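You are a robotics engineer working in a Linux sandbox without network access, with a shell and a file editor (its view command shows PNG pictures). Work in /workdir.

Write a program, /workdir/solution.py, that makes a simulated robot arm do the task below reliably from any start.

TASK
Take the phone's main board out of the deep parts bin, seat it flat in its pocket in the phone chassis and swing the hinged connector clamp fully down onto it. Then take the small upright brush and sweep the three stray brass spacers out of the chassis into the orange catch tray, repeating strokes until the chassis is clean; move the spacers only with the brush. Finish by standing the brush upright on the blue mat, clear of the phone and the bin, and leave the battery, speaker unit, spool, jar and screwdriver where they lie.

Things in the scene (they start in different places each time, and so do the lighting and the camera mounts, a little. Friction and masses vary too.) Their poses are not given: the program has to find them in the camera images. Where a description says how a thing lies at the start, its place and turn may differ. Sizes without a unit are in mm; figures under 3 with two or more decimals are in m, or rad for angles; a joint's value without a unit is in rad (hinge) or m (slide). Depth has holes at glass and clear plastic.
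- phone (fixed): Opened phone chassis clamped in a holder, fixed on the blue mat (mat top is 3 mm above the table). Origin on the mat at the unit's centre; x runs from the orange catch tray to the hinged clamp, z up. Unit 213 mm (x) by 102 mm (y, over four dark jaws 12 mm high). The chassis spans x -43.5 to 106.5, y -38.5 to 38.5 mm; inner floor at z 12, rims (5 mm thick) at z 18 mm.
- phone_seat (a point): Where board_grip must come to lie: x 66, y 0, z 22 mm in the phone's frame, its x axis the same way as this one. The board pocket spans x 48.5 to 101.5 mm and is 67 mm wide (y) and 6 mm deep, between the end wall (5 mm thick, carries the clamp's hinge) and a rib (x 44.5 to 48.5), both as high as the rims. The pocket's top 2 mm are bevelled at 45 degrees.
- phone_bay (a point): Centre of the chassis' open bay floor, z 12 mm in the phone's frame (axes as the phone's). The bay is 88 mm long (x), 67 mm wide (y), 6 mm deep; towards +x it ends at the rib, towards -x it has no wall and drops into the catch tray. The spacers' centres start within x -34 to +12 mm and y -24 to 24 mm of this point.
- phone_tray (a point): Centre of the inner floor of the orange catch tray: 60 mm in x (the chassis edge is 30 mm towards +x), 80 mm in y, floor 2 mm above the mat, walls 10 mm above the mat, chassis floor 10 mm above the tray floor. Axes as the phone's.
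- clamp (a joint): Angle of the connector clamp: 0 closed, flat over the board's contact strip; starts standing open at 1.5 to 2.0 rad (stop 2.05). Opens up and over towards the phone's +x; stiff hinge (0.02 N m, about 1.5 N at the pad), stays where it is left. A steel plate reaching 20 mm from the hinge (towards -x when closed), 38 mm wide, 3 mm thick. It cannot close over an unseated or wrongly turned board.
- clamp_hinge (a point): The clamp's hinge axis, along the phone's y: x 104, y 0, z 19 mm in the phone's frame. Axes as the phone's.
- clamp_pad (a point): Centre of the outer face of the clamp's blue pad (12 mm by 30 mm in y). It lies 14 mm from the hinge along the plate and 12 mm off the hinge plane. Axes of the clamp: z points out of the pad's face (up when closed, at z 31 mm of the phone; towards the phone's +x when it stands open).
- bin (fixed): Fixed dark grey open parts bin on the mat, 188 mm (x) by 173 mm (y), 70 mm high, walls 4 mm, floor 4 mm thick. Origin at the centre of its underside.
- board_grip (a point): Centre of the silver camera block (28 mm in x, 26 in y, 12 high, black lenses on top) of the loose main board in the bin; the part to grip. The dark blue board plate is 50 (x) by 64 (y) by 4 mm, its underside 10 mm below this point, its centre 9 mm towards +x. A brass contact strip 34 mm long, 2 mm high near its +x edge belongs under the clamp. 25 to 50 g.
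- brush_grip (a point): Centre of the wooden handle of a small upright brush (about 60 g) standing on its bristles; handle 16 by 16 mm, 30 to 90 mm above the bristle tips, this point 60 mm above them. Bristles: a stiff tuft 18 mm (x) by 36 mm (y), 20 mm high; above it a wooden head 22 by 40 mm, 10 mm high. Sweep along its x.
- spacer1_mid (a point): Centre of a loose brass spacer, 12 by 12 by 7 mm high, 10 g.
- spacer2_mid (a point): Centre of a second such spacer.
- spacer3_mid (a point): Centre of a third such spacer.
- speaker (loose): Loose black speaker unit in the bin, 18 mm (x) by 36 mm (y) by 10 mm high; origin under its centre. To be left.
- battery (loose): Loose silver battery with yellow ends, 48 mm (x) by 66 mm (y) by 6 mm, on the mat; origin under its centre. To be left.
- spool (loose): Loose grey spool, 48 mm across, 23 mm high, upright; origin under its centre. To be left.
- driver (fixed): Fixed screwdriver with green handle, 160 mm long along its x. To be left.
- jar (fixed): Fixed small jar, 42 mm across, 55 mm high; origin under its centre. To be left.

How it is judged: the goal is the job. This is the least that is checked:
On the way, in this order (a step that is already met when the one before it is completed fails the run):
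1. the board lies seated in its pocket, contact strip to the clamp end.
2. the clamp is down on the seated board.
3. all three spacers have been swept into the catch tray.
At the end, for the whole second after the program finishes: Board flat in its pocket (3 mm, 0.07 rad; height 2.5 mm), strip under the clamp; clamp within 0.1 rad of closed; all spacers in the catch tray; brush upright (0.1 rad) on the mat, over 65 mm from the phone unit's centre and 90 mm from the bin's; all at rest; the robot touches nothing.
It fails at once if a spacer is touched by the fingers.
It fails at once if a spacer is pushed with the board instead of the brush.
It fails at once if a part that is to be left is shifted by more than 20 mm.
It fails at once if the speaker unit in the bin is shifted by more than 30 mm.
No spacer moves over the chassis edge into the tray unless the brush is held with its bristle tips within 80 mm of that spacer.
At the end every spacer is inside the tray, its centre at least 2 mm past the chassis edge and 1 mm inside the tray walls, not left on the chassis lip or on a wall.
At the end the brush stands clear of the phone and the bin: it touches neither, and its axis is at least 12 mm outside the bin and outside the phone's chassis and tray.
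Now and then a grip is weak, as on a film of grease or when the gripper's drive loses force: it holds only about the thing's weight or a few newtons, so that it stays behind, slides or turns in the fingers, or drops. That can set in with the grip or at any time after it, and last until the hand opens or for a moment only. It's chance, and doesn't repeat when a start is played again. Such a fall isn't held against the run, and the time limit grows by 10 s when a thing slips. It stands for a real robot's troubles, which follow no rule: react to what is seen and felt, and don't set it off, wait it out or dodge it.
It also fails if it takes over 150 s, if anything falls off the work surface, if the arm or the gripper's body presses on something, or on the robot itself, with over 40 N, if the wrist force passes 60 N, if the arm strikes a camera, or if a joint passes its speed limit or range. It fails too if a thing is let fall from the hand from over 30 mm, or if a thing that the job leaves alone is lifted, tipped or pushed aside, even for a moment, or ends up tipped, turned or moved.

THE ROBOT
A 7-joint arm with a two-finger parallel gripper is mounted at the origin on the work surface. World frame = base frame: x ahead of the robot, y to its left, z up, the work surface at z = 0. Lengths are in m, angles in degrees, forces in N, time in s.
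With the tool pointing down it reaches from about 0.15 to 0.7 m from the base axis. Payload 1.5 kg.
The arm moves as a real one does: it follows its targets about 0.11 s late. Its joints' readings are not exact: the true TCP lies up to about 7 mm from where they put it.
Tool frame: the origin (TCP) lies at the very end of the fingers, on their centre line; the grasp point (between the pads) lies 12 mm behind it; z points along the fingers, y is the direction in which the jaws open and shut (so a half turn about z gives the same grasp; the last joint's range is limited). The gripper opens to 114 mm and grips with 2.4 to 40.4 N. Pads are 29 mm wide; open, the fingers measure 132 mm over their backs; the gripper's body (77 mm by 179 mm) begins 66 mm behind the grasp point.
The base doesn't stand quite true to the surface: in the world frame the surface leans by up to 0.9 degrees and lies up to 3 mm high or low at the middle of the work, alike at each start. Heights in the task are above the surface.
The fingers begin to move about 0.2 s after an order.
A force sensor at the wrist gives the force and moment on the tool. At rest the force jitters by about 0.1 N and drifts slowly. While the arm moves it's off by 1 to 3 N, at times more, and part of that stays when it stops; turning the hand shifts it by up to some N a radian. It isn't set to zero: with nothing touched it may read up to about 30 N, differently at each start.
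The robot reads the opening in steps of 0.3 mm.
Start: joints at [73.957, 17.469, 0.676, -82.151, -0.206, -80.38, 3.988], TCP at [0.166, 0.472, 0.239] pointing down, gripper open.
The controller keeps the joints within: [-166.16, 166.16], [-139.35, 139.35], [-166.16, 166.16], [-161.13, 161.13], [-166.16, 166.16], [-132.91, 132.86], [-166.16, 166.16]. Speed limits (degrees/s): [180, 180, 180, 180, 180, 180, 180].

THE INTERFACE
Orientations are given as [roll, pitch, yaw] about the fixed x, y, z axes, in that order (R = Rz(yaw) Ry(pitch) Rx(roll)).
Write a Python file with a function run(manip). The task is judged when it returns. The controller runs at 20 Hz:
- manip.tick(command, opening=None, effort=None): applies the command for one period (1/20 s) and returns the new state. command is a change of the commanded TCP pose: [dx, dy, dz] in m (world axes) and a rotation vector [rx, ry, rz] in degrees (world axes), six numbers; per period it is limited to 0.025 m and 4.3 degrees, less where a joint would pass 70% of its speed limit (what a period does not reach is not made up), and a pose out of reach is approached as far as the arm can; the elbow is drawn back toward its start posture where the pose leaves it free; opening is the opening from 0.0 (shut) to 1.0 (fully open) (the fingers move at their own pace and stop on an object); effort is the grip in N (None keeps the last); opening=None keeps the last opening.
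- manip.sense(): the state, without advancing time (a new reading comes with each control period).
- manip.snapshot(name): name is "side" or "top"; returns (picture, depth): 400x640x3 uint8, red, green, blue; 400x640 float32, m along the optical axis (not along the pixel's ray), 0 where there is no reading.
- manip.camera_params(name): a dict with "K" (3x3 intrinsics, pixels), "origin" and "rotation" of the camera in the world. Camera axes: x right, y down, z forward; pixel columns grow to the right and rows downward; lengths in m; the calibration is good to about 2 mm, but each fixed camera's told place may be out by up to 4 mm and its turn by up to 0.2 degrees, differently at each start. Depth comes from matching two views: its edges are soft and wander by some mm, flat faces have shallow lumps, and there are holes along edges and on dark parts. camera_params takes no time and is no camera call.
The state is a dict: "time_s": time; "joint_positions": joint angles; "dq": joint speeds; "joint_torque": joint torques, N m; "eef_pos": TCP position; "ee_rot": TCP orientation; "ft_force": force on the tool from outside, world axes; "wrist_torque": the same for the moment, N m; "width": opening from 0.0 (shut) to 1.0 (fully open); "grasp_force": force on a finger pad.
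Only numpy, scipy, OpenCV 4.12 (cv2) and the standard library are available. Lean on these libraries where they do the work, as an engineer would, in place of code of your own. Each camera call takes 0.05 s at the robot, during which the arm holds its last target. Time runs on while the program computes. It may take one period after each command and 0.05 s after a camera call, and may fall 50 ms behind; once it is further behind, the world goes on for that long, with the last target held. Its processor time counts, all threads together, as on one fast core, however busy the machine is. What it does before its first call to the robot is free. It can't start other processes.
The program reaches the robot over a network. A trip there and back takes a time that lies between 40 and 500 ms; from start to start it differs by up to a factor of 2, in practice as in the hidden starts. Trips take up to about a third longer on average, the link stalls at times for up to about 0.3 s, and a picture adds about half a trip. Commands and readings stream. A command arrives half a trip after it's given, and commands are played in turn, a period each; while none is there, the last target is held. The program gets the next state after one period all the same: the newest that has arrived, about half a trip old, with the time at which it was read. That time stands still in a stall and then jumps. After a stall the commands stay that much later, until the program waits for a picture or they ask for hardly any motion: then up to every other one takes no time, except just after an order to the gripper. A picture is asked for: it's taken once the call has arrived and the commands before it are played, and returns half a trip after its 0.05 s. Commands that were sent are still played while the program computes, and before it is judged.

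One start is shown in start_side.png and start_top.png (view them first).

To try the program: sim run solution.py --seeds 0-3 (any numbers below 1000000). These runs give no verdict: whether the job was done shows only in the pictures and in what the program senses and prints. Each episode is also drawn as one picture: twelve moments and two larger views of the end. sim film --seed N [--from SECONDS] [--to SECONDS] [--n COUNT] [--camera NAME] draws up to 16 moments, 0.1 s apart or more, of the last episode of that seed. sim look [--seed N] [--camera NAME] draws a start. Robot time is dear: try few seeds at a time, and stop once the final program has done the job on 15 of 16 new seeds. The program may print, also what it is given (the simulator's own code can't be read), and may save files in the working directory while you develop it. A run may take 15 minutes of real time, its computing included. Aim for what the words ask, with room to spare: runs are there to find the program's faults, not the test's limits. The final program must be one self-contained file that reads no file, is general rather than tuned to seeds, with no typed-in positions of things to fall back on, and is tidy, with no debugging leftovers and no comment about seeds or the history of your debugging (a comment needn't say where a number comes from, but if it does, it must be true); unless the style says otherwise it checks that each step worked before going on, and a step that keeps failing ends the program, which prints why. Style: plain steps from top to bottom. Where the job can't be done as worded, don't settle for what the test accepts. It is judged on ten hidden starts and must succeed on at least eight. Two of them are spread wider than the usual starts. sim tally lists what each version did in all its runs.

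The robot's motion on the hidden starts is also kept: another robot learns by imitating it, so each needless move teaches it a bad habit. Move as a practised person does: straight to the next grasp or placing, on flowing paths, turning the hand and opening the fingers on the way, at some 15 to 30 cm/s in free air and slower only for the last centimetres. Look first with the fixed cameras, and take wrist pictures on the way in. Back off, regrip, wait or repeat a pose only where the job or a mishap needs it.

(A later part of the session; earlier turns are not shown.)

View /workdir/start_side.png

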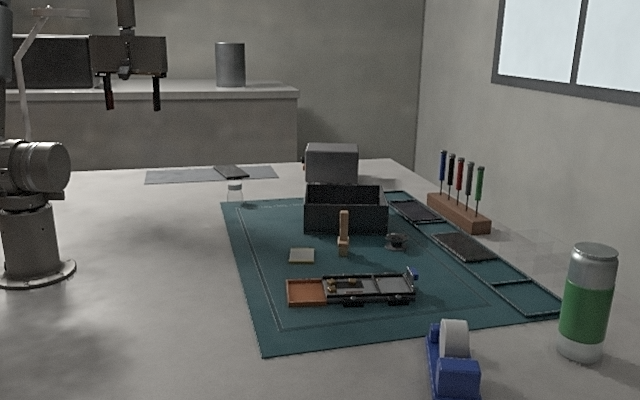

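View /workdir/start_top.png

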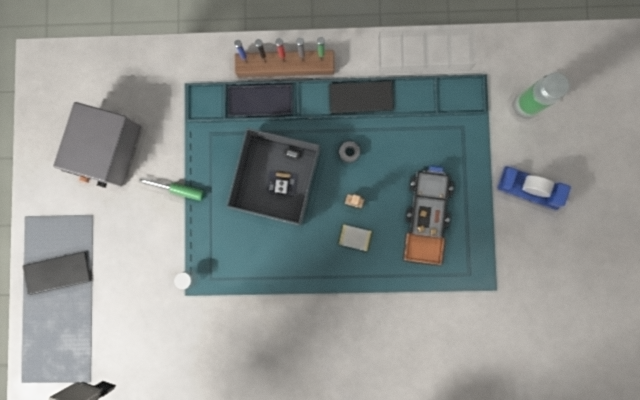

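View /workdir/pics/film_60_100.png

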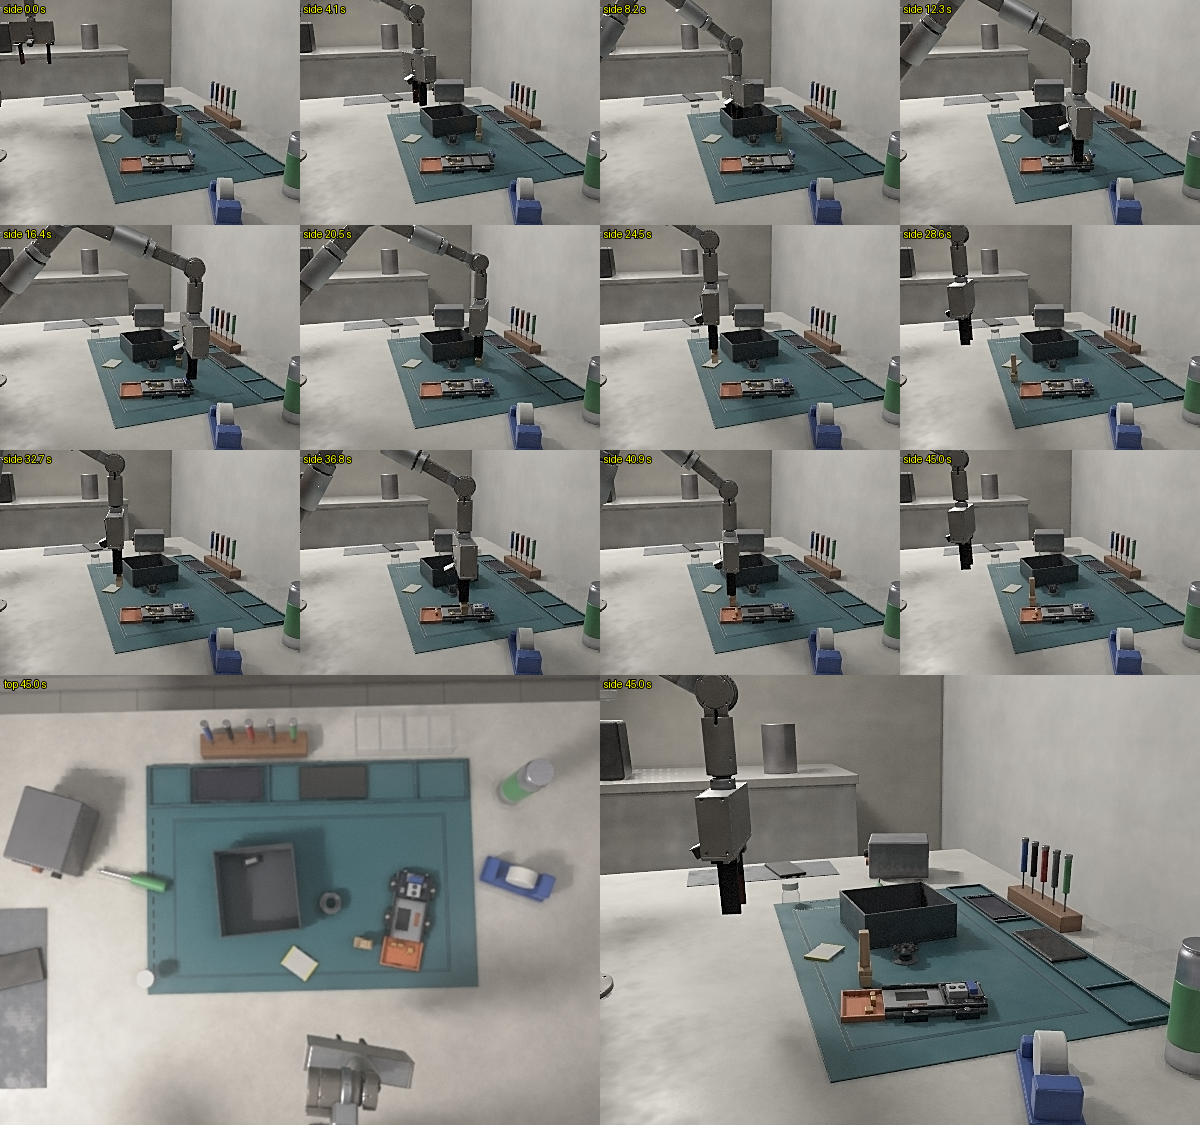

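```bash
cd /workdir && sim run solution.py --seeds 104-107 | grep -v 'printed\|drawn'
cat > ends.py <<'E'
import sys,glob,os,cv2,numpy as np
rows=[]
for s in sys.argv[1:]:
    im=cv2.imread(max(glob.glob(f'pics/film_*_{s}.png'),key=os.path.getmtime))
    parts=[]
    for p,(w,h) in ((im[675:,:600],(190,150)),(im[675:,600:],(240,150))):
        b,g,r=cv2.split(p.astype(float));m=((r>1.45*g)&(g>1.2*b)&(r>110)).astype('u1')
        n,l,st,c=cv2.connectedComponentsWithStats(cv2.morphologyEx(m,cv2.MORPH_OPEN,np.ones((3,3))))
        sc=[st[i,4]*(c[i][1]>170) for i in range(1,n)];x,y=c[1+int(np.argmax(sc))]
        q=cv2.getRectSubPix(p,(w,h),(x+(45 if w>200 else 0),y-(20 if w>200 else 25)))
        parts.append(cv2.resize(q,None,fx=2,fy=2,interpolation=cv2.INTER_CUBIC))
    o=np.hstack(parts);cv2.putText(o,s,(5,22),0,.8,(0,255,255),2);rows.append(o)
if len(rows)%2: rows.append(rows[0]*0)
cv2.imwrite('a.png',np.hstack([np.vstack(rows[::2]),np.vstack(rows[1::2])]))
E
python ends.py $(seq 100 107)
```

View /workdir/a.png

```text
seed 104: ran (34.8 s, 0.33 s of it while the program computed)
  peaks (forces smoothed over 0.04 s; joint_speed as a share of its limit): {'wrist_N': 14.76, 'joint_speed': 0.26}
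    hand: seen [-3.1  4.4] mm from its reading
    board: seated
    clamp: its pad is 0.2 mm from closed, pressed with 4.1 N
    brush: 0 spacers are left in the chassis
    board: seen 0.9 mm, -0.6 mm and 0.7 degrees from its seat
    done: board seated, clamp down, chassis clean, brush parked
seed 105: ran (32.32 s, 0.32 s of it while the program computed)
  peaks (forces smoothed over 0.04 s; joint_speed as a share of its limit): {'wrist_N': 6.04, 'joint_speed': 0.29}
    hand: seen [4.5 8.9] mm from its reading
    board: seated
    clamp: its pad is 0.2 mm from closed, pressed with 3.4 N
    brush: 0 spacers are left in the chassis
    board: seen -1.2 mm, 0.0 mm and -1.0 degrees from its seat
    done: board seated, clamp down, chassis clean, brush parked
seed 106: ran (43.56 s, 0.45 s of it while the program computed)
  peaks (forces smoothed over 0.04 s; joint_speed as a share of its limit): {'wrist_N': 17.71, 'joint_speed': 0.33}
    hand: seen [-1.  -0.2] mm from its reading
    board: seated
    clamp: its pad is 0.1 mm from closed, pressed with 3.3 N
    brush: the grip went weak
    brush: 0 spacers are left in the chassis
    board: seen 0.9 mm, -1.1 mm and 0.1 degrees from its seat
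    done: board seated, clamp down, chassis clean, brush parked
seed 107: ran (33.84 s, 0.38 s of it while the program computed)
  peaks (forces smoothed over 0.04 s; joint_speed as a share of its limit): {'wrist_N': 6.03, 'joint_speed': 0.36}
    hand: seen [ 0.1 -1.3] mm from its reading
    board: seated
    clamp: its pad is 0.1 mm from closed, pressed with 3.2 N
    brush: 0 spacers are left in the chassis
    board: seen -0.8 mm, -0.7 mm and 0.3 degrees from its seat
    done: board seated, clamp down, chassis clean, brush parked
4 run
Traceback (most recent call last):
  File "/workdir/ends.py", line 9, in <module>
    sc=[st[i,4]*(c[i][1]>170) for i in range(1,n)];x,y=c[1+int(np.argmax(sc))]
                                                               ~~~~~~~~~^^^^
ValueError: attempt to get argmax of an empty sequence
```

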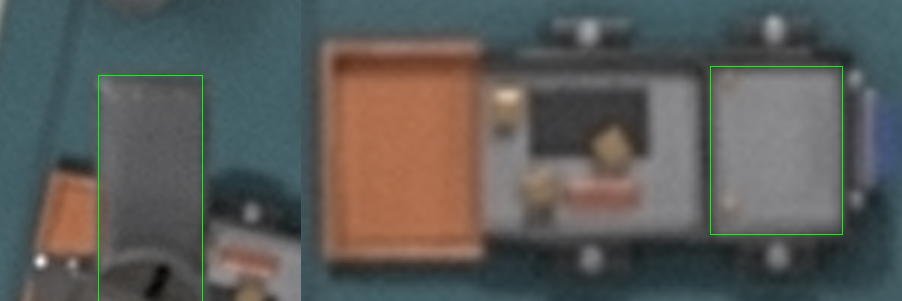

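```bash
cd /workdir && sed -i 's/(r>1.45\*g)&(g>1.2\*b)&(r>110)/(r>1.33*g)\&(g>1.1*b)\&(r>80)/' ends.py && python ends.py $(seq 100 107)
```

View /workdir/a.png

```text
Traceback (most recent call last):
  File "/workdir/ends.py", line 9, in <module>
    sc=[st[i,4]*(c[i][1]>170) for i in range(1,n)];x,y=c[1+int(np.argmax(sc))]
                                                               ~~~~~~~~~^^^^
ValueError: attempt to get argmax of an empty sequence
```

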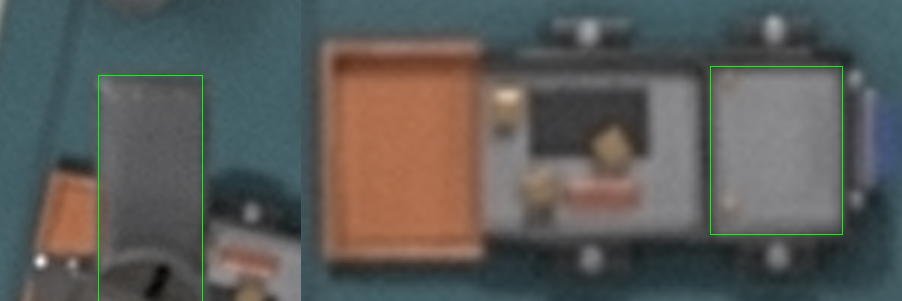

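```bash
cd /workdir && cat > ends.py <<'E'
import sys,glob,os,cv2,numpy as np
rows=[]
for s in sys.argv[1:]:
    im=cv2.imread(max(glob.glob(f'pics/film_*_{s}.png'),key=os.path.getmtime))
    o=np.hstack([im[775:1045,110:520],im[835:1105,740:1120]]);o=cv2.resize(o,None,fx=1.25,fy=1.25,interpolation=cv2.INTER_CUBIC)
    cv2.putText(o,s,(5,22),0,.8,(0,255,255),2);rows.append(o)
if len(rows)%2: rows.append(rows[0]*0)
cv2.imwrite('a.png',np.hstack([np.vstack(rows[::2]),np.vstack(rows[1::2])]))
E
python ends.py $(seq 100 107)
```

View /workdir/a.png

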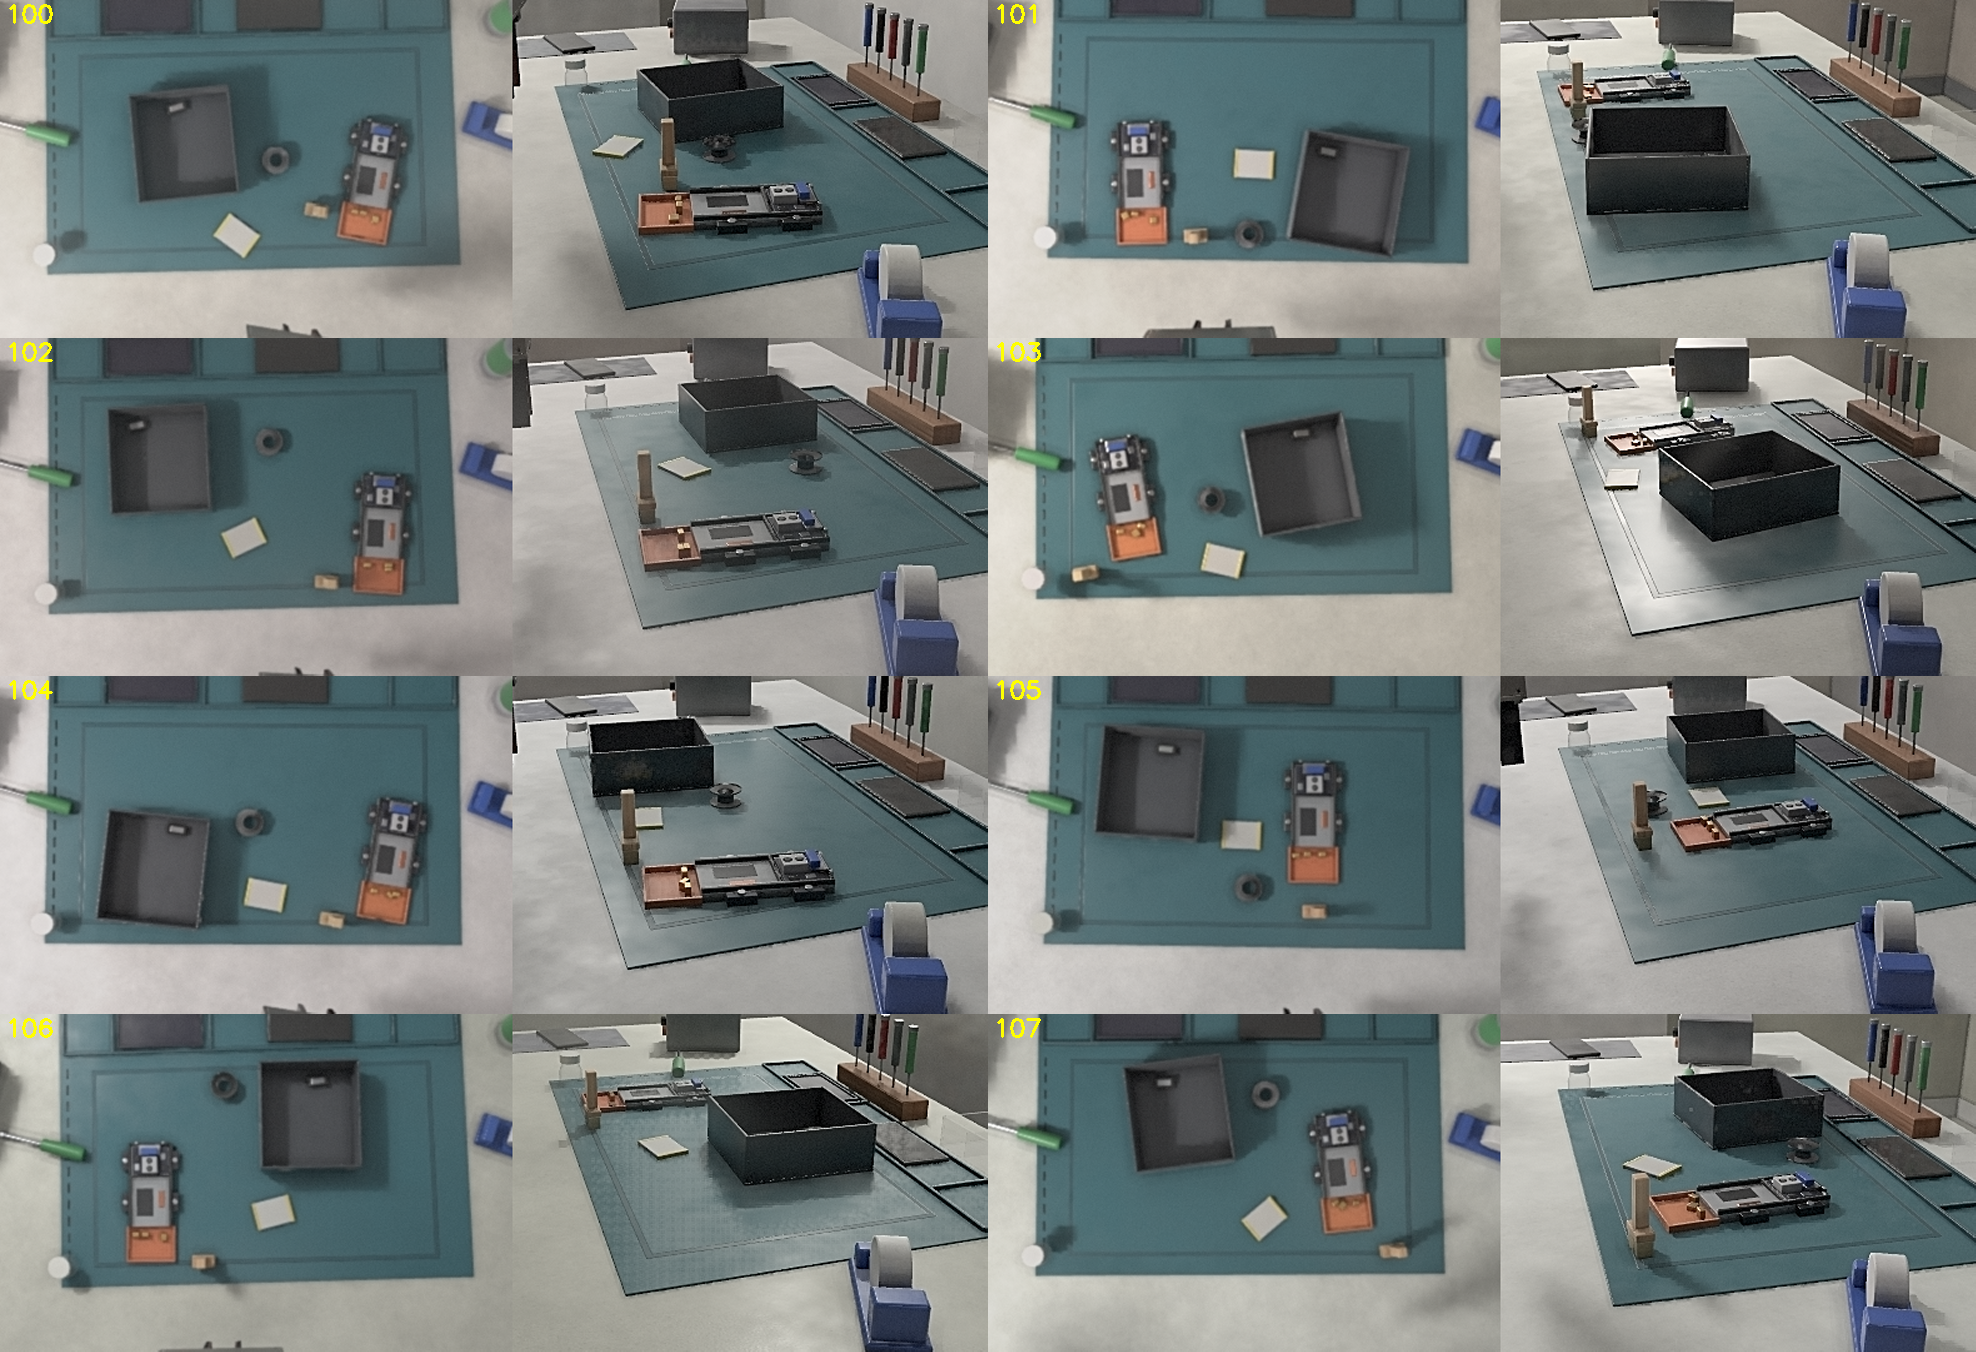

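```bash
cd /workdir && sim run solution.py --seeds 108-111 | grep -v 'printed\|drawn'; sim tally | tail -2
```

```text
seed 108: ran (34.93 s, 0.33 s of it while the program computed)
  peaks (forces smoothed over 0.04 s; joint_speed as a share of its limit): {'wrist_N': 11.62, 'joint_speed': 0.3}
    hand: seen [0.3 1. ] mm from its reading
    board: seated
    clamp: its pad is 0.1 mm from closed, pressed with 3.9 N
    brush: 0 spacers are left in the chassis
    board: seen 1.2 mm, -0.7 mm and 0.7 degrees from its seat
    done: board seated, clamp down, chassis clean, brush parked
seed 109: ran (36.73 s, 0.36 s of it while the program computed)
  peaks (forces smoothed over 0.04 s; joint_speed as a share of its limit): {'wrist_N': 6.52, 'joint_speed': 0.32}
    hand: seen [-2.5 -2.3] mm from its reading
    board: seated
    clamp: its pad is 0.1 mm from closed, pressed with 3.2 N
    brush: 0 spacers are left in the chassis
    board: seen -0.4 mm, 1.3 mm and 0.2 degrees from its seat
    done: board seated, clamp down, chassis clean, brush parked
seed 110: ran (32.76 s, 0.37 s of it while the program computed)
  peaks (forces smoothed over 0.04 s; joint_speed as a share of its limit): {'wrist_N': 6.56, 'joint_speed': 0.27}
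    hand: seen [-7.4  2.8] mm from its reading
    board: seated
    clamp: its pad is 0.1 mm from closed, pressed with 4.4 N
    brush: 0 spacers are left in the chassis
    board: seen -1.2 mm, -0.1 mm and 0.6 degrees from its seat
    done: board seated, clamp down, chassis clean, brush parked
seed 111: ran (33.61 s, 0.33 s of it while the program computed)
  peaks (forces smoothed over 0.04 s; joint_speed as a share of its limit): {'wrist_N': 6.83, 'joint_speed': 0.34}
    hand: seen [ 0.7 -1.7] mm from its reading
    board: seated
    clamp: its pad is 0.1 mm from closed, pressed with 3.5 N
    brush: 0 spacers are left in the chassis
    board: seen -1.1 mm, 0.3 mm and 0.5 degrees from its seat
    done: board seated, clamp down, chassis clean, brush parked
4 run
version 18, fault.py: 1 runs, on seeds 16; peak wrist force 16 N, highest fall 1 mm, largest shift of a thing to be left alone 0 mm
version 19, solution.py as it stands: 12 runs, on seeds 100-111; peak wrist force 18 N, highest fall 2 mm, largest shift of a thing to be left alone 0 mm
```

```bash
cd /workdir && sim run solution.py --seeds 112-115 | grep -v 'printed\|drawn'; sim tally | tail -1; python ends.py $(seq 108 115)
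```

View /workdir/a.png

```text
seed 112: ran (32.55 s, 0.42 s of it while the program computed)
  peaks (forces smoothed over 0.04 s; joint_speed as a share of its limit): {'wrist_N': 14.29, 'joint_speed': 0.24}
    hand: seen [-1.2  6.3] mm from its reading
    board: seated
    clamp: its pad is 0.2 mm from closed, pressed with 3.5 N
    brush: 0 spacers are left in the chassis
    board: seen 1.1 mm, 0.3 mm and 0.3 degrees from its seat
    done: board seated, clamp down, chassis clean, brush parked
seed 113: ran (32.38 s, 0.38 s of it while the program computed)
  peaks (forces smoothed over 0.04 s; joint_speed as a share of its limit): {'wrist_N': 5.83, 'joint_speed': 0.39}
    hand: seen [2.8 4.1] mm from its reading
    board: seated
    clamp: its pad is 0.1 mm from closed, pressed with 3.6 N
    brush: 0 spacers are left in the chassis
    board: seen -0.6 mm, 0.0 mm and 0.3 degrees from its seat
    done: board seated, clamp down, chassis clean, brush parked
seed 114: ran (40.06 s, 0.42 s of it while the program computed)
  peaks (forces smoothed over 0.04 s; joint_speed as a share of its limit): {'wrist_N': 7.55, 'joint_speed': 0.28}
    hand: seen [-2.1 -2.3] mm from its reading
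    hand: the grip went weak; gripping anew
    board: seated
    clamp: its pad is 0.1 mm from closed, pressed with 3.3 N
    brush: 0 spacers are left in the chassis
    board: seen 0.5 mm, -0.7 mm and -0.1 degrees from its seat
    done: board seated, clamp down, chassis clean, brush parked
seed 115: ran (32.62 s, 0.38 s of it while the program computed)
  peaks (forces smoothed over 0.04 s; joint_speed as a share of its limit): {'wrist_N': 5.81, 'joint_speed': 0.27}
    hand: seen [-0.4  3. ] mm from its reading
    board: seated
    clamp: its pad is 0.1 mm from closed, pressed with 3.5 N
    brush: 0 spacers are left in the chassis
    board: seen -0.1 mm, 0.3 mm and -0.4 degrees from its seat
    done: board seated, clamp down, chassis clean, brush parked
4 run
version 19, solution.py as it stands: 16 runs, on seeds 100-115; peak wrist force 18 N, highest fall 2 mm, largest shift of a thing to be left alone 0 mm
```

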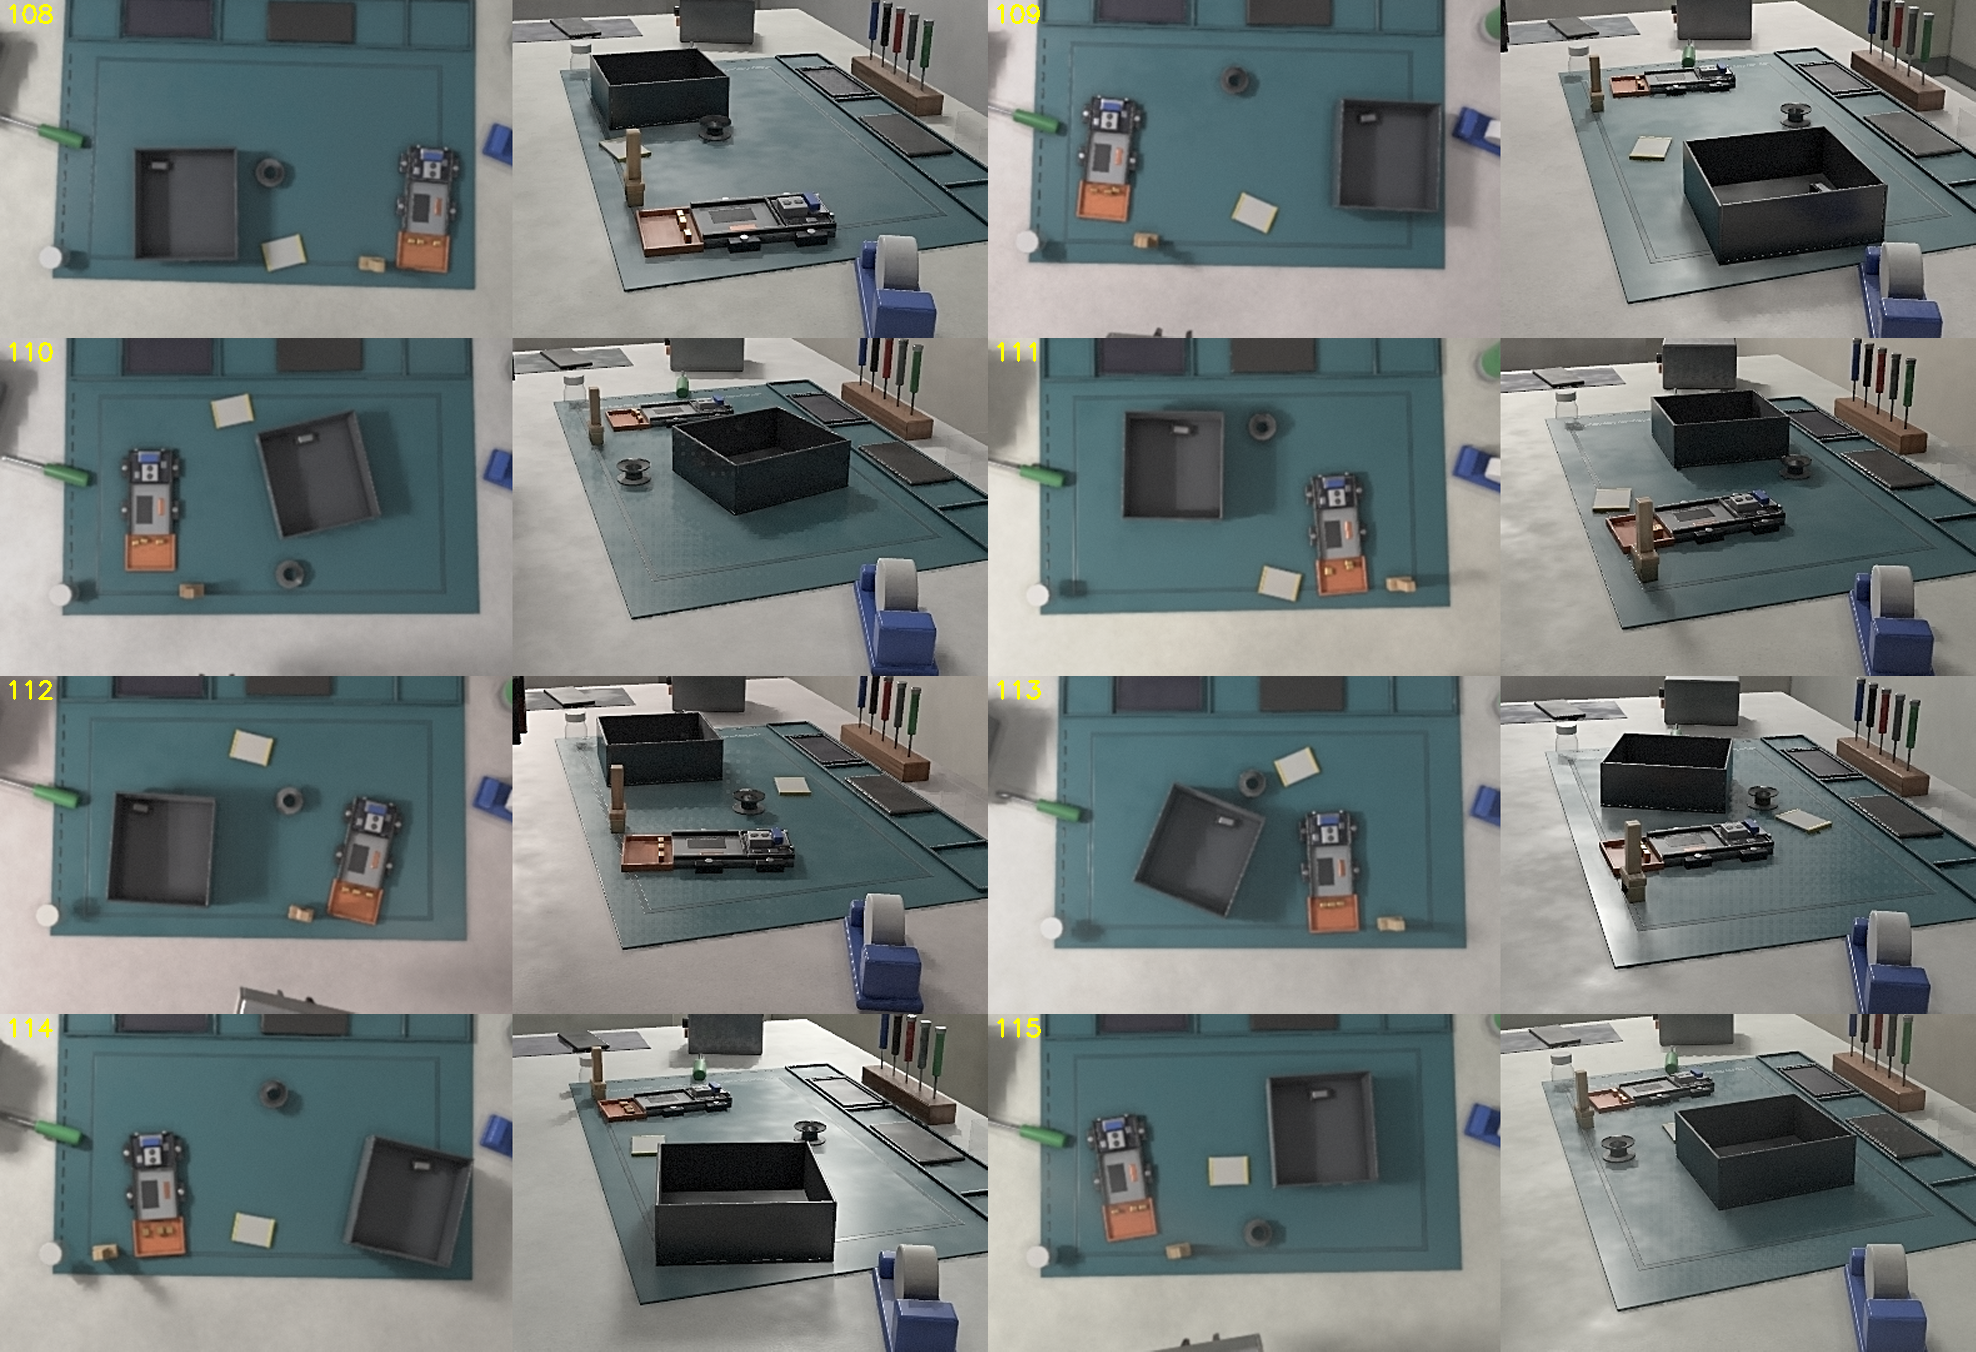

